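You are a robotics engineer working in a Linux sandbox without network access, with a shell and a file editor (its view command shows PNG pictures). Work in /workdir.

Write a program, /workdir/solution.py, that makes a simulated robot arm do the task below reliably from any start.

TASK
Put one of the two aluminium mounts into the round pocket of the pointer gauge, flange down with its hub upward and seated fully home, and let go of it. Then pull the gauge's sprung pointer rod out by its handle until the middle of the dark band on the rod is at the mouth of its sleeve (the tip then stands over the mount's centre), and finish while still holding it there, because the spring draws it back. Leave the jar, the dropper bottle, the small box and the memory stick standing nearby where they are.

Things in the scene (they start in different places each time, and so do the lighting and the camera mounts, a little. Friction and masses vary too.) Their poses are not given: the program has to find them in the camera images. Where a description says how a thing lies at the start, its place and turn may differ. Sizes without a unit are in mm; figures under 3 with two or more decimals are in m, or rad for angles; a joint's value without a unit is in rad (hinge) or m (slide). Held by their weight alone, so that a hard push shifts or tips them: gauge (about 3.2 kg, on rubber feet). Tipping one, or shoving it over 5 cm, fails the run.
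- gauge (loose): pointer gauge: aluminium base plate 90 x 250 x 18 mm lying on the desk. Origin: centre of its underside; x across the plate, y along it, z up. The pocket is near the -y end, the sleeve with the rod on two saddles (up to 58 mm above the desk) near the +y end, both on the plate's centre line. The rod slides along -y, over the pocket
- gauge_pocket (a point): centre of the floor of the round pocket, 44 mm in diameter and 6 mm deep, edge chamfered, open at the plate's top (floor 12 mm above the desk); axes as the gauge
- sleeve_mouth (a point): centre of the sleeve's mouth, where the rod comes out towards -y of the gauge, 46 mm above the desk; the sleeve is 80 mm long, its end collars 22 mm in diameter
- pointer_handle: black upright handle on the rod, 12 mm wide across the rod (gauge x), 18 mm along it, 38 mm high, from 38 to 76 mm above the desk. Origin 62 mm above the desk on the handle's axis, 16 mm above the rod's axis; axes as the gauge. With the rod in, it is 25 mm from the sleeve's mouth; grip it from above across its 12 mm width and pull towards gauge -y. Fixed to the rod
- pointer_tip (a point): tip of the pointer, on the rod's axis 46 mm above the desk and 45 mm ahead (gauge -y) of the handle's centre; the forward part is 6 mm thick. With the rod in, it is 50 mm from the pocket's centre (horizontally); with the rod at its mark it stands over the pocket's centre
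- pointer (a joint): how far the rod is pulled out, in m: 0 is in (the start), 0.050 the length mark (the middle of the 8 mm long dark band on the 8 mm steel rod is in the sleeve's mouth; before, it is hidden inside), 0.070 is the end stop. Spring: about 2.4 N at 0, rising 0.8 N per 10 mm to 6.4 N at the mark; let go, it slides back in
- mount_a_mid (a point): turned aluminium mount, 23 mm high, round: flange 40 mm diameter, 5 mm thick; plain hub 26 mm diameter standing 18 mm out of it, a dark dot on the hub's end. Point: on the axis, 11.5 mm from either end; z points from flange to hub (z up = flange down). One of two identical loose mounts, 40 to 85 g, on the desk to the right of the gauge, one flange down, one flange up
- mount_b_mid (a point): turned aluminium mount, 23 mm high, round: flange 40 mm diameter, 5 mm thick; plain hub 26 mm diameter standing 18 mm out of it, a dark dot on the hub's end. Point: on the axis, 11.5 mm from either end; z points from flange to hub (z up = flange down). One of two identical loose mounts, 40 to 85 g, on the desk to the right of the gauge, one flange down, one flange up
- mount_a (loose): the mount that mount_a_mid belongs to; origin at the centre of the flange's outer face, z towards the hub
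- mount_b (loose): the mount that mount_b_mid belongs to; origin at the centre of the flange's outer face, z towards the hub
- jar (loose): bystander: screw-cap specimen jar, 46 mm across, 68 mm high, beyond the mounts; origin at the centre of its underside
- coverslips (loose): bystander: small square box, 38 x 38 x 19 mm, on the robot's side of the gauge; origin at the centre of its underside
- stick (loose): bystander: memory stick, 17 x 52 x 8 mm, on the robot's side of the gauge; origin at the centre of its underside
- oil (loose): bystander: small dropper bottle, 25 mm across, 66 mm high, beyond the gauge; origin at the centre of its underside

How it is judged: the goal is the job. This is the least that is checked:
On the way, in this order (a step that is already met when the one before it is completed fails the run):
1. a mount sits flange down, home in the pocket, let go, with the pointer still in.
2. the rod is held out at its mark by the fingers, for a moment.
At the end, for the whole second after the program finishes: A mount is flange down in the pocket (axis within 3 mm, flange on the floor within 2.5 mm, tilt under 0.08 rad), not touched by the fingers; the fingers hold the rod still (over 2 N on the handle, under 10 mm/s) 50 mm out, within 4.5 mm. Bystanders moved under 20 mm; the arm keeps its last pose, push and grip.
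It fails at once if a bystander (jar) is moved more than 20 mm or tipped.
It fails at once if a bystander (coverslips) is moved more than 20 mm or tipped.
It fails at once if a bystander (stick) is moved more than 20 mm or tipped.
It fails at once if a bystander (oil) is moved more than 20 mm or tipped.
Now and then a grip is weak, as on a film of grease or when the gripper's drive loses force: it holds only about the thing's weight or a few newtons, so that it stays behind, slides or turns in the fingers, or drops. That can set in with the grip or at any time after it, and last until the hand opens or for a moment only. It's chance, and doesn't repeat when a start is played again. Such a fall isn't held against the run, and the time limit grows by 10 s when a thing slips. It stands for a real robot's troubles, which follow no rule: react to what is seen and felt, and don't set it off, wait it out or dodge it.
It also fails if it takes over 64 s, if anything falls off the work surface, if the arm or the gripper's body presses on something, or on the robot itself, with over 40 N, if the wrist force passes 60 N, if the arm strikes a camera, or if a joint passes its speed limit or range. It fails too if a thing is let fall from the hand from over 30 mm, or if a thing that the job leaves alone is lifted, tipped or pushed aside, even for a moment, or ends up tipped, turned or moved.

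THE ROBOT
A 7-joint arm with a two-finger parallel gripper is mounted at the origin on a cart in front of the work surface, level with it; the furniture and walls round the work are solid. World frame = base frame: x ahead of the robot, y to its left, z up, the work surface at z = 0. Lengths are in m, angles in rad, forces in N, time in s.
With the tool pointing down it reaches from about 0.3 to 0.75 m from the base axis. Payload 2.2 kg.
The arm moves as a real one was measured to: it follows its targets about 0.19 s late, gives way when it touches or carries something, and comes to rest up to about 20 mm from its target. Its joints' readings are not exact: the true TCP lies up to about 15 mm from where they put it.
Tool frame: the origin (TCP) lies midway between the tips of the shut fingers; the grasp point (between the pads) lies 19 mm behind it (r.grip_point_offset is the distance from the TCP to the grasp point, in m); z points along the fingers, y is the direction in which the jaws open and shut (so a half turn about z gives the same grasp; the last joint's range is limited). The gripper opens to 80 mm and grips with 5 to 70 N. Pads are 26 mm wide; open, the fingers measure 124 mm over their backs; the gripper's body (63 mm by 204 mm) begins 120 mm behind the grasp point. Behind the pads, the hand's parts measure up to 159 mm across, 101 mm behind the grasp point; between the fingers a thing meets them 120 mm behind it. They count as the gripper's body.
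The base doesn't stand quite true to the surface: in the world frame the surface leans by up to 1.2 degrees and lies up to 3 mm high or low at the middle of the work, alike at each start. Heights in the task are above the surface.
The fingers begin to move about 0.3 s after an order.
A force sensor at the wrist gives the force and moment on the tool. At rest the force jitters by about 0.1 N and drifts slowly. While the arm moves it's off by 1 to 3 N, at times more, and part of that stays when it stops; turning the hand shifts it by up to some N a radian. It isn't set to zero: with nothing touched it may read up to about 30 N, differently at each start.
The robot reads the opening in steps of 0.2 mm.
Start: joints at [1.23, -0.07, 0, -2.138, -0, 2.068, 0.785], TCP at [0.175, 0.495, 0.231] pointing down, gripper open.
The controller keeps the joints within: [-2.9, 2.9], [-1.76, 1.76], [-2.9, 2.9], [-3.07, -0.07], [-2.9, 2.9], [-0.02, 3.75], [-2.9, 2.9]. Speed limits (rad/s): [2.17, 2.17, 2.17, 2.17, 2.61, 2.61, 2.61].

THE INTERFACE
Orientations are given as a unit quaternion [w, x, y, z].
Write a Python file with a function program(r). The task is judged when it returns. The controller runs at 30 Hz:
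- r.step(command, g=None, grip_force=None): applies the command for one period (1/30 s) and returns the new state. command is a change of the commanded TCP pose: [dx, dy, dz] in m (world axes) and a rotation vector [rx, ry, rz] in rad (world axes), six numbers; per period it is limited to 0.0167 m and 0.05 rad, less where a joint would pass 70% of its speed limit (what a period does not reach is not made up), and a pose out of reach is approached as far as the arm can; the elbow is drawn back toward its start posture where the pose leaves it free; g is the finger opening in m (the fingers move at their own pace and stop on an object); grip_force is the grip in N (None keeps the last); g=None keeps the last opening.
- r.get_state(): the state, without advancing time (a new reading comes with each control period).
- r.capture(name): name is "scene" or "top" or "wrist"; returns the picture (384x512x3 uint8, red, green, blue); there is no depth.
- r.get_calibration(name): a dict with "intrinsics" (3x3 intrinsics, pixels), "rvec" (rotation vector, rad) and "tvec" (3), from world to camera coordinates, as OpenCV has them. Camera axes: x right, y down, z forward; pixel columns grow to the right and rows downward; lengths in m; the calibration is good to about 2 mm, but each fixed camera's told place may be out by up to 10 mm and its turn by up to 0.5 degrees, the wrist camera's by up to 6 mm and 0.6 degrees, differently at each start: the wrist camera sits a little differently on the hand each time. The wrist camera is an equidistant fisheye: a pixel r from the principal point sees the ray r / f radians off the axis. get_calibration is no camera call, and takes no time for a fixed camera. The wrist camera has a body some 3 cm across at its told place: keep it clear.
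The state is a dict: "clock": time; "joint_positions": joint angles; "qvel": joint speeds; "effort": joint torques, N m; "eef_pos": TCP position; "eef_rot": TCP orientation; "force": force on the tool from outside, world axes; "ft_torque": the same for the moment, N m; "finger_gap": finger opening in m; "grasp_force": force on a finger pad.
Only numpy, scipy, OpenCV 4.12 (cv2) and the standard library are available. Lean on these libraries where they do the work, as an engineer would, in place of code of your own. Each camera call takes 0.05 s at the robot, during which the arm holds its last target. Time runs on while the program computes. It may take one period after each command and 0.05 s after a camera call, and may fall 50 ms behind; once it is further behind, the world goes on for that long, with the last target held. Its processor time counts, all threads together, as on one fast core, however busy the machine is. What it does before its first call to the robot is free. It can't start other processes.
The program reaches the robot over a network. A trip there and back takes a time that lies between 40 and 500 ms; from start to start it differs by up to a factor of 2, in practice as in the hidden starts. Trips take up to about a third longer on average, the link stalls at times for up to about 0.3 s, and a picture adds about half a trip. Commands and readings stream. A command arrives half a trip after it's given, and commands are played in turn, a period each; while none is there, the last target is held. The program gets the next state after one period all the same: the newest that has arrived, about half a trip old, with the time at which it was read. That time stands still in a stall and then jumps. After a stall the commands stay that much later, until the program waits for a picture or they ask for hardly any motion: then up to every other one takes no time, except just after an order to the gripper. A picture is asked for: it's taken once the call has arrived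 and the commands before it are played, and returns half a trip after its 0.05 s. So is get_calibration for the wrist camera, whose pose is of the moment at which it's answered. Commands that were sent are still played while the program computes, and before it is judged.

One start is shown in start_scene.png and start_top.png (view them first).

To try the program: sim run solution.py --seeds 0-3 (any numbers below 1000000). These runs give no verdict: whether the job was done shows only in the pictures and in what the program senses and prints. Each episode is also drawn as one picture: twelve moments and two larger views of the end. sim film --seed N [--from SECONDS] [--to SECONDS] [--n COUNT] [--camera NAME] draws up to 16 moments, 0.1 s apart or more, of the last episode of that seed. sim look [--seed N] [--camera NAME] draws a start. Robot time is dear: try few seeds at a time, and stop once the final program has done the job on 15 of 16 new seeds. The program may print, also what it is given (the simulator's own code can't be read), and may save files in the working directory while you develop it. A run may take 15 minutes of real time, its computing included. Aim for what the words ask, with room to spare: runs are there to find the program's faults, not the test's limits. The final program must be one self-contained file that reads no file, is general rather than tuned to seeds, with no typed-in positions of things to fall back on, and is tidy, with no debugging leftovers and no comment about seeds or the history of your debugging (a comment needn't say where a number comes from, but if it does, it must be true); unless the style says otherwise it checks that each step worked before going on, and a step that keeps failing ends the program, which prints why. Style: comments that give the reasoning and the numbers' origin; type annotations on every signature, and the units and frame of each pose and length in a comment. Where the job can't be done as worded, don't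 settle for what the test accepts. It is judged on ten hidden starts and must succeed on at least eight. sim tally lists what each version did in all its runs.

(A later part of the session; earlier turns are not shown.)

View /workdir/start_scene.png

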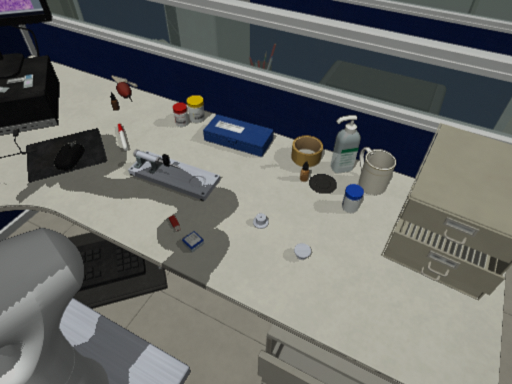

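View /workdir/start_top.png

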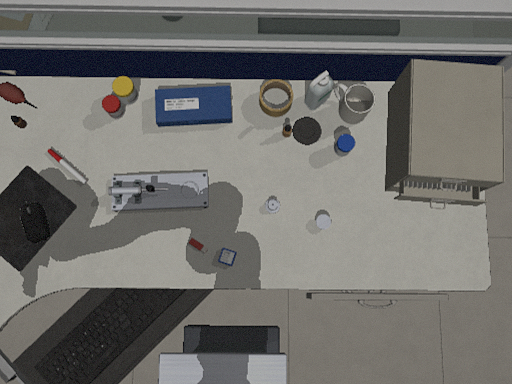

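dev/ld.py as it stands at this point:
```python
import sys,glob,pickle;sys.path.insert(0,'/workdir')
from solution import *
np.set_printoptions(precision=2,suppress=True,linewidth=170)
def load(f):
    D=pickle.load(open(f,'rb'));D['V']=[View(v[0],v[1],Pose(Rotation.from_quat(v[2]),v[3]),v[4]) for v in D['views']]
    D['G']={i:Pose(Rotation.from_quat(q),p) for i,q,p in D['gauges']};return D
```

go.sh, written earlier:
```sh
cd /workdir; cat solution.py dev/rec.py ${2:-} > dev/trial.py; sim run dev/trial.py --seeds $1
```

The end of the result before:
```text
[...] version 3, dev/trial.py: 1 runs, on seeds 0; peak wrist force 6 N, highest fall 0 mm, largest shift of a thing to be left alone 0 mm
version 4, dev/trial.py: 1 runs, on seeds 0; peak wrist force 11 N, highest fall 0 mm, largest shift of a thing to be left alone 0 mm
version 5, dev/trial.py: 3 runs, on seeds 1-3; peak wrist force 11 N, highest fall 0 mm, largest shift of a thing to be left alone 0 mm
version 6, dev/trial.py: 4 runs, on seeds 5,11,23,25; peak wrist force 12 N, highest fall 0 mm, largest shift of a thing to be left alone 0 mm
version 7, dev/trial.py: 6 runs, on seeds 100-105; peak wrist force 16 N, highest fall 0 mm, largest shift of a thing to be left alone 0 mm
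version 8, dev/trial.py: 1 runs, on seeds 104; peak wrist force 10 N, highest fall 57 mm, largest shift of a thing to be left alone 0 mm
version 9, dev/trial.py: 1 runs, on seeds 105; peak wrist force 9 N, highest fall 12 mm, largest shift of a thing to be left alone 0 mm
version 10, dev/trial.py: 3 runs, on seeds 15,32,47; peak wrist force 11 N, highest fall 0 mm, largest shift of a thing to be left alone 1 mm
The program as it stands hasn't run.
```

```bash
cd /workdir && ls -lt data/*.pkl | head -30; cat dev/go.sh dev/log.py; ls dev
```

```text
-rw-r--r-- 1 agent agent 10207855 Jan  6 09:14 data/run_036dacbb.pkl
-rw-r--r-- 1 agent agent  8248943 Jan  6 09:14 data/run_03e608f8.pkl
-rw-r--r-- 1 agent agent  7653384 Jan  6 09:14 data/run_037022de.pkl
-rw-r--r-- 1 agent agent  9603980 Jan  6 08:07 data/e1.pkl
cd /workdir; cat solution.py dev/rec.py ${2:-} > dev/trial.py; sim run dev/trial.py --seeds $1
from ld import *
D=load(sys.argv[1]);a,b=map(float,sys.argv[2:4]);cp=D['log'][0][2]['eef_pos'].copy()
for k,(c,g,s) in enumerate(D['log']):
    cp+=c[:3]
    if a<s['clock']<b and k%3==0:
        R=Rotation.from_quat(s['eef_rot'],scalar_first=True)
        print('%.2f'%s['clock'],s['eef_pos']*1e3,(cp-s['eef_pos'])*1e3,R.apply([0,0,1])[:2]*57.3,s['force']-D['log'][0][2]['force'],'%.1f %.1f'%(s['finger_gap']*1e3,s['grasp_force']))
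arm.npy
armmodel.py
ba.py
ctl.py
explore1.py
f_carry.py
f_pocket.py
fitarm.py
go.sh
kin.py
ld.py
log.py
rec.py
rodv.py
show.py
t_rod.py
t_top.py
trial.py
zoom.py
```

```bash
cd /workdir/dev && python3 - <<'E'
from ld import *
import glob
for f in glob.glob('../data/run_*.pkl'):
    D=load(f);print(f,D['log'][-1][2]['clock'])
    prev=None;out=[]
    for c,g,s in D['log']:
        v=(round(s['grasp_force']/3)*3,round(s['finger_gap']*1e3/4)*4)
        if (prev is None or v[0]!=prev[0]) or g is not None: out.append('%.2f F%.1f g%.1f z%.0f%s'%(s['clock'],s['grasp_force'],s['finger_gap']*1e3,s['eef_pos'][2]*1e3,'' if g is None else ' ORD%.0f'%(g*1e3)))
        prev=v
    print(' | '.join(out))
E
```

```text
../data/run_037022de.pkl 32.5583
0.39 F0.0 g80.5 z229 | 4.17 F0.0 g80.5 z157 ORD50 | 7.88 F0.0 g50.1 z111 ORD0 | 10.02 F2.4 g0.4 z31 | 10.05 F1.5 g0.4 z31 | 10.08 F1.8 g0.4 z31 | 10.52 F1.4 g0.4 z31 | 10.92 F0.0 g0.4 z35 ORD50 | 13.73 F0.0 g50.1 z20 ORD0 | 14.37 F28.1 g21.9 z19 | 14.40 F30.0 g21.9 z19 | 22.21 F30.0 g21.9 z28 ORD50 | 22.54 F11.8 g22.8 z29 | 22.57 F0.7 g24.8 z29 | 27.57 F0.0 g50.1 z55 ORD0 | 28.27 F5.3 g15.3 z55 | 28.34 F30.0 g9.9 z55
../data/run_036dacbb.pkl 43.675
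0.40 F0.0 g80.5 z229 | 4.55 F0.0 g80.5 z156 ORD50 | 7.79 F0.0 g50.1 z109 ORD0 | 9.96 F2.3 g0.4 z30 | 10.46 F1.4 g0.4 z30 | 10.82 F0.0 g0.4 z33 ORD50 | 13.67 F0.0 g50.1 z19 ORD0 | 14.29 F1.5 g24.4 z17 | 14.32 F30.0 g21.9 z17 | 14.50 F16.7 g20.9 z17 | 14.53 F6.8 g22.8 z17 | 15.43 F0.0 g12.6 z32 | 15.47 F0.0 g5.4 z36 ORD50 | 17.85 F0.0 g50.1 z123 ORD0 | 20.12 F1.6 g0.4 z30 | 20.77 F1.4 g0.4 z30 | 21.11 F0.0 g0.4 z32 ORD50 | 23.96 F0.0 g50.1 z18 ORD0 | 24.58 F1.8 g24.4 z16 | 24.62 F30.2 g20.5 z16 | 33.04 F30.0 g20.1 z26 ORD50 | 33.38 F25.8 g20.3 z26 | 33.42 F11.9 g21.9 z26 | 33.45 F1.9 g24.2 z26 | 33.48 F0.0 g27.1 z26 | 38.62 F0.0 g50.1 z54 ORD0 | 39.35 F5.7 g13.7 z54 | 39.38 F21.8 g10.3 z53 | 39.41 F30.0 g9.7 z54
../data/run_03e608f8.pkl 32.7167
0.36 F0.0 g80.5 z229 | 5.00 F0.0 g80.5 z155 ORD50 | 7.45 F0.0 g50.1 z110 ORD0 | 9.82 F2.0 g0.4 z25 | 10.28 F1.4 g0.4 z25 | 10.68 F0.0 g0.4 z29 ORD50 | 13.40 F0.0 g50.1 z13 ORD0 | 14.03 F27.4 g21.9 z13 | 14.07 F30.0 g21.9 z13 | 20.58 F30.0 g21.9 z30 ORD50 | 20.92 F12.0 g22.8 z30 | 20.95 F0.8 g24.8 z30 | 27.18 F0.0 g50.1 z52 ORD0 | 27.88 F5.2 g15.3 z52 | 27.94 F29.9 g10.1 z51
```

```bash
cd /workdir/dev && python3 log.py ../data/run_036dacbb.pkl 14.2 17.2; echo; python3 log.py ../data/run_037022de.pkl 14.2 17.0; echo; python3 log.py ../data/run_03e608f8.pkl 14 16.6; sim --help 2>&1 | head -30; ls /workdir /workdir/pics | head -80
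```

```text
14.23 [ 618.11 -296.16   17.23] [ 9.04 -5.64  1.15] [ 2.  -0.8] [ 0.41 -0.01  0.05] 30.2 0.0
14.32 [ 618.22 -296.16   17.28] [ 8.94 -5.65  1.11] [ 2.01 -0.8 ] [0.47 0.08 0.01] 21.9 30.0
14.43 [ 618.21 -296.16   17.27] [ 8.95 -5.64  1.11] [ 2.01 -0.8 ] [ 0.31 -0.15 -0.03] 21.9 30.0
14.53 [ 618.21 -296.17   17.27] [ 8.94 -5.63  1.11] [ 2.01 -0.8 ] [ 0.26 -0.44 -0.02] 22.8 6.8
14.63 [ 618.2  -296.18   17.26] [ 8.95 -5.63  1.12] [ 2.01 -0.8 ] [ 0.47 -0.1   0.08] 23.2 5.0
14.88 [ 618.2  -296.17   17.26] [ 9.4  -5.71  3.48] [ 2.01 -0.79] [0.41 0.05 0.06] 23.2 4.9
14.97 [ 618.23 -296.19   17.29] [ 9.68 -5.8   8.03] [ 2.02 -0.8 ] [ 0.07 -0.3  -0.17] 23.2 4.9
15.07 [ 618.69 -296.39   17.7 ] [ 9.34 -5.62 15.12] [ 2.06 -0.82] [ 0.29 -0.55 -0.72] 23.2 4.9
15.18 [ 620.33 -297.13   19.21] [ 7.1  -4.6  23.51] [ 2.24 -0.91] [ 0.32  0.33 -0.25] 23.0 4.9
15.28 [ 623.45 -298.58   22.16] [ 2.55 -2.48 31.97] [ 2.59 -1.07] [ 0.57  0.04 -0.16] 22.8 4.9
15.38 [ 627.16 -300.28   27.38] [-2.62 -0.1  38.94] [ 3.08 -1.31] [ 0.65 -0.31 -1.48] 21.3 4.9
15.47 [ 629.45 -301.44   36.06] [-5.96  1.56 38.44] [ 3.47 -1.48] [ 1.03 -1.96 -0.64] 5.4 0.0
15.57 [ 629.8  -301.4    47.94] [-6.31  1.52 26.56] [ 3.58 -1.5 ] [ 0.64 -1.17 -1.06] 0.6 0.0
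15.67 [ 629.72 -301.14   59.53] [-6.23  1.26 14.97] [ 3.65 -1.49] [ 1.48 -0.3  -0.45] 0.4 0.0
15.78 [ 629.93 -301.08   68.5 ] [-6.44  1.2   5.99] [ 3.78 -1.52] [0.2  0.99 1.59] 0.4 0.0
15.88 [ 630.04 -301.09   70.74] [-6.55  1.21  3.75] [ 3.83 -1.53] [ 0.43 -0.09  0.47] 4.6 0.0
15.97 [ 629.66 -301.04   70.51] [-6.17  1.16  3.98] [ 3.77 -1.53] [ 0.57  0.02 -0.01] 13.7 0.0
16.07 [ 629.54 -301.08   70.48] [-6.05  1.2   4.02] [ 3.75 -1.53] [ 0.43 -0.26 -0.27] 23.6 0.0
16.17 [ 629.51 -301.11   70.47] [-6.02  1.23  4.03] [ 3.75 -1.53] [ 0.4  -0.11 -0.28] 32.7 0.0
16.27 [ 629.5  -301.14   70.47] [-6.01  1.26  4.02] [ 3.75 -1.53] [ 0.59 -0.11 -0.  ] 43.7 0.0
16.38 [ 629.5  -301.13   70.47] [-7.73  3.32  5.87] [ 3.75 -1.53] [ 0.47 -0.03 -0.36] 49.3 0.0
16.48 [ 629.5  -301.13   70.48] [-10.25   4.44  13.01] [ 3.75 -1.53] [ 0.47 -0.18 -0.1 ] 49.9 0.0
16.57 [ 629.43 -300.81   70.42] [-12.67   5.05  24.18] [ 3.71 -1.51] [ 0.72 -0.27 -0.03] 49.9 0.0
16.67 [ 628.68 -299.95   71.44] [-14.01   4.13  34.67] [ 3.56 -1.43] [ 0.53 -0.6  -1.3 ] 50.1 0.0
16.77 [ 627.04 -298.99   77.57] [-13.26   2.81  35.57] [ 3.33 -1.32] [-0.06 -0.52 -1.02] 50.1 0.0
16.88 [ 625.3  -298.31   88.24] [-11.93   2.06  26.56] [ 3.2  -1.23] [-1.06  0.68 -2.34] 50.1 0.0
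16.97 [ 623.96 -298.12   99.14] [-7.93  0.68 19.82] [ 3.21 -1.2 ] [-0.47  0.78 -0.06] 50.1 0.0
17.07 [ 622.73 -298.49  108.39] [-2.5  -0.69 15.53] [ 3.19 -1.35] [ 1.07 -0.53  0.92] 50.1 0.0
17.18 [ 622.01 -297.9   112.46] [ 0.91 -2.57 15.42] [ 3.06 -1.48] [ 0.91 -0.12  0.27] 50.1 0.0

14.27 [ 654.55 -274.11   18.48] [ 8.66 -5.03  1.06] [ 2.36 -1.07] [-0.11 -0.21 -0.09] 31.9 0.0
14.37 [ 654.7  -274.13   18.55] [ 8.51 -5.01  0.99] [ 2.38 -1.07] [ 0.25  0.16 -0.35] 21.9 28.1
14.47 [ 654.7  -274.13   18.53] [ 8.52 -5.01  1.01] [ 2.38 -1.07] [-0.07  0.11  0.14] 21.9 30.0
14.57 [ 654.7  -274.14   18.53] [ 8.52 -5.    1.01] [ 2.38 -1.07] [-0.12  0.36  0.17] 21.9 30.0
14.67 [ 654.7  -274.14   18.54] [ 8.52 -4.99  1.01] [ 2.38 -1.07] [-0.08  0.01  0.18] 21.9 30.0
14.88 [ 654.71 -274.13   18.54] [ 9.01 -5.02  3.07] [ 2.38 -1.07] [-0.17  0.14  0.1 ] 21.9 30.0
14.98 [ 654.76 -274.16   18.59] [ 9.3  -5.1   7.56] [ 2.39 -1.07] [-0.2   0.05 -1.04] 21.9 30.0
15.08 [ 655.19 -274.27   18.97] [ 9.06 -5.04 14.74] [ 2.43 -1.09] [-0.16  0.04 -1.07] 21.9 30.0
15.18 [ 656.93 -274.91   20.62] [ 6.7  -4.18 22.99] [ 2.62 -1.18] [-0.05  0.19 -1.63] 21.9 30.0
15.28 [ 660.33 -276.25   23.97] [ 1.73 -2.24 31.06] [ 3.01 -1.35] [ 0.21 -0.46 -1.06] 21.9 30.0
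15.38 [ 664.16 -277.8    29.58] [-3.63 -0.06 37.62] [ 3.53 -1.57] [ 0.56 -0.69 -1.24] 21.9 30.0
15.48 [ 666.29 -278.62   38.2 ] [-6.86  1.2  41.17] [ 3.91 -1.72] [ 1.6  -0.07 -1.22] 21.9 30.0
15.58 [ 666.41 -278.54   49.87] [-7.75  1.4  40.9 ] [ 3.98 -1.73] [ 1.1  -0.49 -0.08] 21.9 30.0
15.68 [ 665.84 -278.13   63.45] [-8.1  1.3 37.2] [ 3.99 -1.7 ] [ 0.39  1.33 -0.83] 21.9 30.0
15.78 [ 664.96 -277.58   77.  ] [-8.5   1.16 31.25] [ 3.98 -1.66] [ 1.18 -0.09 -1.46] 21.9 30.0
15.88 [ 663.9  -277.06   88.89] [-9.17  1.18 23.93] [ 3.98 -1.63] [-0.22 -0.55 -0.84] 21.9 30.0
15.98 [ 662.85 -276.66   98.14] [-9.61  1.79 15.78] [ 3.96 -1.6 ] [ 0.53  0.96 -0.19] 21.9 30.0
16.08 [ 661.95 -276.45  104.21] [-10.63   7.31  10.21] [ 3.93 -1.59] [ 0.11  0.27 -0.47] 21.9 30.0
16.18 [ 661.43 -275.98  106.91] [-12.28  17.72   8.85] [ 3.88 -1.57] [-0.17 -0.12 -1.08] 21.9 30.0
16.28 [ 661.35 -273.29  107.08] [-13.55  31.34   9.78] [ 3.82 -1.46] [ 0.22 -0.31 -1.02] 21.9 30.0
16.38 [ 660.39 -265.78  106.2 ] [-13.05  44.51  10.15] [ 3.6  -1.22] [ 1.04 -0.37 -0.57] 21.9 30.0
16.48 [ 659.22 -252.05  105.83] [-13.23  54.99  10.23] [ 3.25 -0.98] [ 0.44 -0.68 -1.7 ] 21.9 30.0
16.58 [ 658.25 -231.55  105.99] [-14.09  61.38   9.98] [ 2.8  -0.77] [ 0.09 -1.3  -0.01] 21.9 30.0
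16.68 [ 656.68 -205.63  106.39] [-14.53  64.22   9.55] [ 2.25 -0.6 ] [ 0.46 -2.82 -1.3 ] 21.9 30.0
16.78 [ 654.89 -176.63  107.02] [-14.85  65.05   8.92] [ 1.85 -0.52] [ 0.76 -2.8  -0.38] 21.9 30.0
16.88 [ 653.09 -146.27  107.61] [-15.18  64.79   8.33] [ 1.69 -0.55] [-0.18 -1.18 -0.93] 21.9 30.0
16.98 [ 650.58 -115.25  107.97] [-14.76  63.34   7.97] [ 1.59 -0.6 ] [-0.03  0.51 -0.89] 21.9 30.0

14.10 [ 440.92 -190.96   12.65] [ 6.37 -3.9  -0.18] [ 1.17 -1.22] [-0.52 -0.08 -0.07] 21.9 30.0
14.20 [ 440.93 -190.96   12.65] [ 6.36 -3.91 -0.18] [ 1.17 -1.21] [-0.28  0.1  -0.01] 21.9 30.0
14.30 [ 440.92 -190.96   12.65] [ 6.37 -3.9  -0.18] [ 1.17 -1.21] [-0.44 -0.1  -0.12] 21.9 30.0
14.52 [ 440.92 -190.97   12.65] [ 6.17 -3.78 -0.  ] [ 1.17 -1.2 ] [-0.4  -0.14  0.26] 21.9 30.0
14.62 [ 440.91 -190.97   12.64] [ 6.11 -3.84  3.14] [ 1.17 -1.2 ] [-0.46 -0.17  0.11] 21.9 30.0
14.72 [ 440.92 -190.96   12.65] [ 6.03 -3.9   9.51] [ 1.18 -1.2 ] [-0.45  0.05  0.11] 21.9 30.0
14.82 [ 441.05 -191.01   12.72] [ 5.81 -3.89 18.42] [ 1.19 -1.2 ] [-0.35 -0.01 -0.45] 21.9 30.0
14.92 [ 442.37 -191.44   13.79] [ 3.99 -3.35 28.09] [ 1.33 -1.26] [-0.02 -0.86 -1.55] 21.9 30.0
15.02 [ 445.44 -192.56   17.89] [-0.25 -1.81 35.78] [ 1.81 -1.44] [ 0.27  0.49 -0.19] 21.9 30.0
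15.12 [ 447.96 -193.44   25.47] [-3.92 -0.53 40.43] [ 2.23 -1.59] [ 1.52  0.13 -0.54] 21.9 30.0
15.22 [ 448.47 -193.46   36.14] [-5.04 -0.34 41.78] [ 2.31 -1.58] [ 0.48 -0.13 -0.92] 21.9 30.0
15.32 [ 448.22 -193.15   49.02] [-5.35 -0.54 40.  ] [ 2.34 -1.54] [ 0.65 -1.36  0.7 ] 21.9 30.0
15.42 [ 447.73 -192.75   62.63] [-5.59 -0.82 35.92] [ 2.4  -1.51] [ 0.48 -0.38  1.1 ] 21.9 30.0
15.52 [ 447.07 -192.33   75.52] [-5.94 -1.1  30.31] [ 2.47 -1.5 ] [-0.43  0.55 -0.1 ] 21.9 30.0
15.62 [ 446.17 -191.9    86.63] [-6.38 -1.41 23.59] [ 2.54 -1.48] [-0.28  1.07  0.16] 21.9 30.0
15.72 [ 445.05 -191.5    95.3 ] [-5.77 -1.81 16.1 ] [ 2.59 -1.48] [-0.14 -0.11 -0.08] 21.9 30.0
15.82 [ 444.08 -191.29  101.27] [ 6.45 -2.32 10.97] [ 2.63 -1.47] [-0.21  1.07  0.26] 21.9 30.0
15.92 [ 443.94 -191.23  104.34] [28.15 -2.8   9.19] [ 2.68 -1.49] [-0.96 -0.65  0.01] 21.9 30.0
16.02 [ 447.87 -190.98  107.14] [51.52 -3.62  5.73] [ 2.78 -1.53] [-2.69 -2.06 -0.37] 21.9 30.0
16.12 [ 460.14 -190.78  112.41] [69.77 -4.4  -0.02] [ 3.01 -1.65] [-1.94  0.49 -1.05] 21.9 30.0
16.22 [ 481.35 -190.9   117.67] [79.08 -4.86 -5.37] [ 3.32 -1.75] [-1.48  1.27 -1.99] 21.9 30.0
16.32 [ 508.65 -190.99  120.79] [78.99 -5.28 -8.53] [ 3.5  -1.76] [ 0.66  2.16 -1.54] 21.9 30.0
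16.42 [ 538.57 -190.95  121.15] [69.66 -5.72 -8.95] [ 3.51 -1.68] [ 0.52  2.   -0.57] 21.9 30.0
16.52 [ 567.44 -190.98  119.04] [51.46 -5.93 -6.95] [ 3.41 -1.56] [-0.02  1.74 -1.2 ] 21.9 30.0
usage: sim [-h] {run,look,film,tally} ...

positional arguments:
  {run,look,film,tally}

options:
  -h, --help            show this help message and exit
/workdir:
data
dev
pics
solution.py
start_scene.png
start_top.png

/workdir/pics:
film_11_11.png
film_11_23.png
film_11_25.png
film_11_5.png
film_17_100.png
film_17_101.png
film_17_102.png
film_17_103.png
film_17_104.png
film_17_105.png
film_18_104.png
film_19_105.png
film_1_0.png
film_22_15.png
film_22_32.png
film_22_47.png
film_2_0.png
film_3_0.png
film_4_0.png
film_7_1.png
film_7_2.png
film_7_3.png
look_1.png
look_10.png
look_11.png
look_12.png
look_13.png
look_14.png
look_15.png
look_16.png
look_17.png
look_18.png
look_19.png
look_2.png
look_20.png
look_21.png
look_22.png
look_23.png
look_24.png
look_25.png
look_26.png
look_27.png
look_28.png
look_29.png
look_3.png
look_30.png
look_31.png
look_32.png
look_33.png
look_34.png
look_35.png
look_36.png
look_37.png
look_38.png
look_39.png
look_4.png
look_40.png
look_41.png
look_42.png
look_43.png
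look_44.png
look_45.png
look_46.png
look_47.png
look_48.png
look_5.png
look_6.png
look_7.png
look_8.png
look_9.png
```

```bash
cd /workdir/dev && cat armmodel.py ctl.py kin.py; cat fitarm.py | head -40; python3 -c "
import numpy as np; print(np.load('arm.npy'))"; cat t_top.py | head -40
```

```text
import numpy as np,collections
from kin import *
LL=.3123
Q0=np.array([1.23,-0.07,0,-2.138,0,2.068,0.785])
class Model:
    def __init__(s,x,kn=.02,q=None):
        s.x=x;s.kn=kn;s.delay=x[19];s.F=np.zeros(3)
        s.q=(Q0 if q is None else q).copy();s.qt=s.q.copy();s.p,s.R,_=fk(s.q,LL);s.h=collections.deque([s.q.copy()]*30,30);s.t=0;s.v=np.zeros(7)
    def target(s,d):
        s.p=s.p+d[:3];s.R=Ro.from_rotvec(d[3:]).as_matrix()@s.R
        for i in range(2):
            p,R,J=fk(s.qt,LL);Jp=np.linalg.pinv(J)
            s.qt=s.qt+Jp@np.r_[s.p-p,Ro.from_matrix(s.R@R.T).as_rotvec()]+(i==0)*s.kn*(np.eye(7)-Jp@J)@(Q0-s.qt)
        return s.qt
    def dyn(s,qt,J=None):
        x=s.x;s.h.appendleft(qt.copy());k=int(s.delay);f=s.delay-k;e=s.h[k]*(1-f)+s.h[k+1]*f-s.q
        if J is None: J=fk(s.q,LL)[2]
        Jx=J.copy();Jx[:3]+=np.cross(J[3:].T,J[3:,6]*(x[18]-LL)).T
        K=np.diag([40,30,50,25,35,25,10.])*x[20]+Jx.T@np.diag([x[14]]*3+[x[15]]*3)@Jx
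        D=np.diag([4,6,5,5,3,2,1.])*x[21]+Jx.T@np.diag([x[16]]*3+[x[17]]*3)@Jx+K/60
        t=K@e+x[7:14]+J[:3].T@s.F;v=s.v.copy()
        for it in range(6):
            for j in range(7):
                r=t[j]-D[j]@v+D[j,j]*v[j];v[j]=(r-min(max(r,-x[j]),x[j]))/D[j,j]
        s.v=v;s.q=s.q+v/30;s.t+=1/30
        return s.q
    def step(s,d,g=None,grip_force=None):
        s.dyn(s.target(np.asarray(d)));return s.get_state()
    def get_state(s):
        p,R,J=fk(s.q,LL);x=Ro.from_matrix(R).as_quat()
        return dict(clock=s.t,joint_positions=s.q.copy(),qvel=s.v,eef_pos=p,eef_rot=np.r_[x[3],x[:3]],force=np.zeros(3),finger_gap=.08,grasp_force=0)
from armmodel import *
import multiprocessing as mp
np.set_printoptions(precision=2,suppress=True,linewidth=170)
x=np.load('arm.npy');x[0]=.4;x[2]=.45;x[7]=x[9]=0;x[8]=.8;x[10]=-.3
def trial(a):
    ki,kp,sat,kr,seed=a
    rg=np.random.default_rng(seed);y=x.copy();y[:7]*=rg.uniform(.8,1.3,7);y[19]+=rg.uniform(0,1.2)
    p0=np.array([rg.uniform(.42,.65),rg.uniform(-.3,.1),.11]);R=Ro.from_euler('z',1.57)*Ro.from_euler('x',np.pi)
    q=Q0.copy();q[0]=0;q[6]=-.8;st=p0+[rg.uniform(-.1,.1),rg.choice([-.15,.15]),0]
    for i in range(30):
        p,Rm,J=fk(q,LL);Jp=np.linalg.pinv(J);q=q+.5*Jp@np.r_[st-p,(R*Ro.from_matrix(Rm).inv()).as_rotvec()]+.3*(i<20)*(np.eye(7)-Jp@J)@(Q0-q)
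    m=Model(y,.02,q);ref=m.p.copy();cmd=np.r_[ref,0,0,0];I=np.zeros(6);H=collections.deque([ref.copy()]*8,8);s=m.get_state();out=[]
    def tick():
        nonlocal cmd,I,s
        H.append(ref.copy());w=s['eef_rot'];e=np.r_[H[0]-s['eef_pos'],(R*Ro.from_quat([*w[1:],w[0]]).inv()).as_rotvec()]
        mv=np.abs(H[-1]-H[0])*30/7; wt=np.r_[1/(1+(mv/.02)**2),1,1,1]/(1+(np.linalg.norm(mv)/.1)**4)
        I+=wt*e*np.r_[[ki]*3,[kr]*3]/30
        c=np.r_[ref+np.clip(kp*e[:3]*wt[:3],-sat,sat),0,0,0]+I;s=m.step(c-cmd);cmd=c
    def move(p,T,w):
        nonlocal ref
        u=np.linspace(0,1,int(T*30)+1)[1:];a=ref.copy()
        for k in u*u*(3-2*u): ref=a+(p-a)*k;tick()
        for i in range(int(w*30)):tick()
        out.append(np.r_[s['eef_pos']-ref,np.linalg.norm(J[:3]@s['qvel'])]*1e3)
    move(p0,1.2,.5);move(p0+[.003,-.002,-.07],1,.5);move(ref+[*rg.uniform(-.002,.002,2),0],.1,.8);move(ref+[0,0,-.012],.6,.2)
    return out
with mp.Pool(4) as P:
  for c in [(0,0,0,0),(2,0,0,0),(3.5,0,0,0),(3,.7,.003,0),(3,.7,.003,1),(4.5,.7,.003,1),(4,1,.003,1),(4,1.5,.002,1),(6,1,.003,1),(4,1,.003,2.5)]:
    o=np.array(P.map(trial,[(*c,i) for i in range(16)]));print(c,*np.sqrt((o**2).mean(0)))
import numpy as np
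from scipy.spatial.transform import Rotation as Ro
DH=[(0,.333,0),(0,0,-np.pi/2),(0,.316,np.pi/2),(.0825,0,np.pi/2),(-.0825,.384,-np.pi/2),(0,0,np.pi/2),(.088,0,np.pi/2)]
def fk(q,L=0.107):
    T=np.eye(4);Z=[];O=[]
    for (a,d,al),t in zip(DH,q):
        ca,sa,c,s=np.cos(al),np.sin(al),np.cos(t),np.sin(t)
        T=T@np.array([[c,-s,0,a],[s*ca,c*ca,-sa,-d*sa],[s*sa,c*sa,ca,d*ca],[0,0,0,1]])
        Z.append(T[:3,2]);O.append(T[:3,3])
    p=T[:3,3]+L*T[:3,2];Z=np.array(Z);O=np.array(O)
    return p,T[:3,:3]@Ro.from_euler('z',-np.pi/4).as_matrix(),np.vstack([np.cross(Z,p-O).T,Z.T])
import pickle
from armmodel import *
from scipy.optimize import least_squares
np.set_printoptions(precision=3,suppress=True,linewidth=170)
L=pickle.load(open('../data/e1.pkl','rb'))['log']
Q=np.array([l[2]['joint_positions'] for l in L])
# joint targets: the pose is known; the elbow angle is taken from the measured joints a few periods later
QT=[]
for k,l in enumerate(L):
    qn=Q[min(k+4,len(L)-1)];q=qn.copy()
    for i in range(4):
        p,R,J=fk(q,LL);q=q+np.linalg.pinv(J)@np.r_[l[0]-p,(Ro.from_quat(l[1])*Ro.from_matrix(R).inv()).as_rotvec()]
    QT.append(q)
JS=[fk(q,LL)[2] for q in Q]
def f(x):
    m=Model(x,0,Q[0]);return np.r_[(np.array([m.dyn(q,J) for q,J in zip(QT,JS)])-Q)[90:].ravel()*1e3,x[7:14]*30]
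x0=np.r_[.4,1.1,.45,1,.7,.8,.43,np.zeros(7),400,15,37,2,.107,3.2,1,1]
x=least_squares(f,x0,loss='soft_l1',x_scale=np.r_[[.2]*14,100,5,10,1,.05,1,.2,.2],max_nfev=25,bounds=(np.r_[np.zeros(7),-np.ones(7),np.zeros(8)],np.r_[np.full(19,5e3),6,5,5])).x
print(x,f(x)[:-7].reshape(-1,7).std(0));np.save('arm.npy',x)
[ 7.14594519e-02  1.11126779e+00  9.41459214e-02  9.76059423e-01
  7.49943934e-01  8.56550713e-01  5.40734027e-01 -2.77585604e-02
  1.47765750e+00  4.01320920e-01 -5.78224549e-01  1.98325893e-01
 -3.51260634e-01 -1.54865901e-01  4.00342549e+02  1.83843173e+01
  3.98551473e+01  1.78615176e+00  1.47713423e-01  4.56410304e+00
  9.83398292e-01  8.17634397e-01]
from ld import *
import solution;out=[]
D=pickle.load(open('/workdir/data/e1.pkl','rb'));c=D['shots'][0][2]
cam=Pose(Rotation.from_rotvec(c['rvec']),c['tvec']).inv()
mm=cv2.minMaxLoc;last=[]
def spy(a):
    last[:]=[a];return mm(a)
cv2.minMaxLoc=spy
def two():
    a=last[0].copy();_,b,_,p=mm(a);cv2.circle(a,p,8,0.,-1);return '%.2f/%.2f'%(b,mm(a)[1])
for f in sorted(glob.glob('/workdir/data/top/*.png'))+['/workdir/start_top.png']:
    v=View(cv2.imread(f)[...,::-1].copy(),c['intrinsics'],cam,False)
    class A:
        def __init__(s,r):pass
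        def look_from_top(s):return v
    solution.Arm=A;j=Job(None);im=v.image[...,::-1].copy();p=cv2.projectPoints(j.dot[None],c['rvec'],c['tvec'],c['intrinsics'],None)[0][0,0].round().astype(int);out.append(cv2.resize(im[p[1]-20:p[1]+20,p[0]-20:p[0]+20],(120,120),interpolation=cv2.INTER_CUBIC));print(f[-6:-4],j.dot[:2],two(),end=' | ')
for f in sorted(glob.glob('/workdir/data/run_*.pkl')):
    D=load(f);v=D['V'][2];cc=np.r_[D['views'][2][5]['eef_pos'][:2],.025]
    print('\n',find_hub(v,cc,[.18,.18],D["G"][1],0),two(),end='')
cv2.imwrite('/tmp/m.png',np.vstack([np.hstack(out[i:i+10]) for i in range(0,100,10)]))
```

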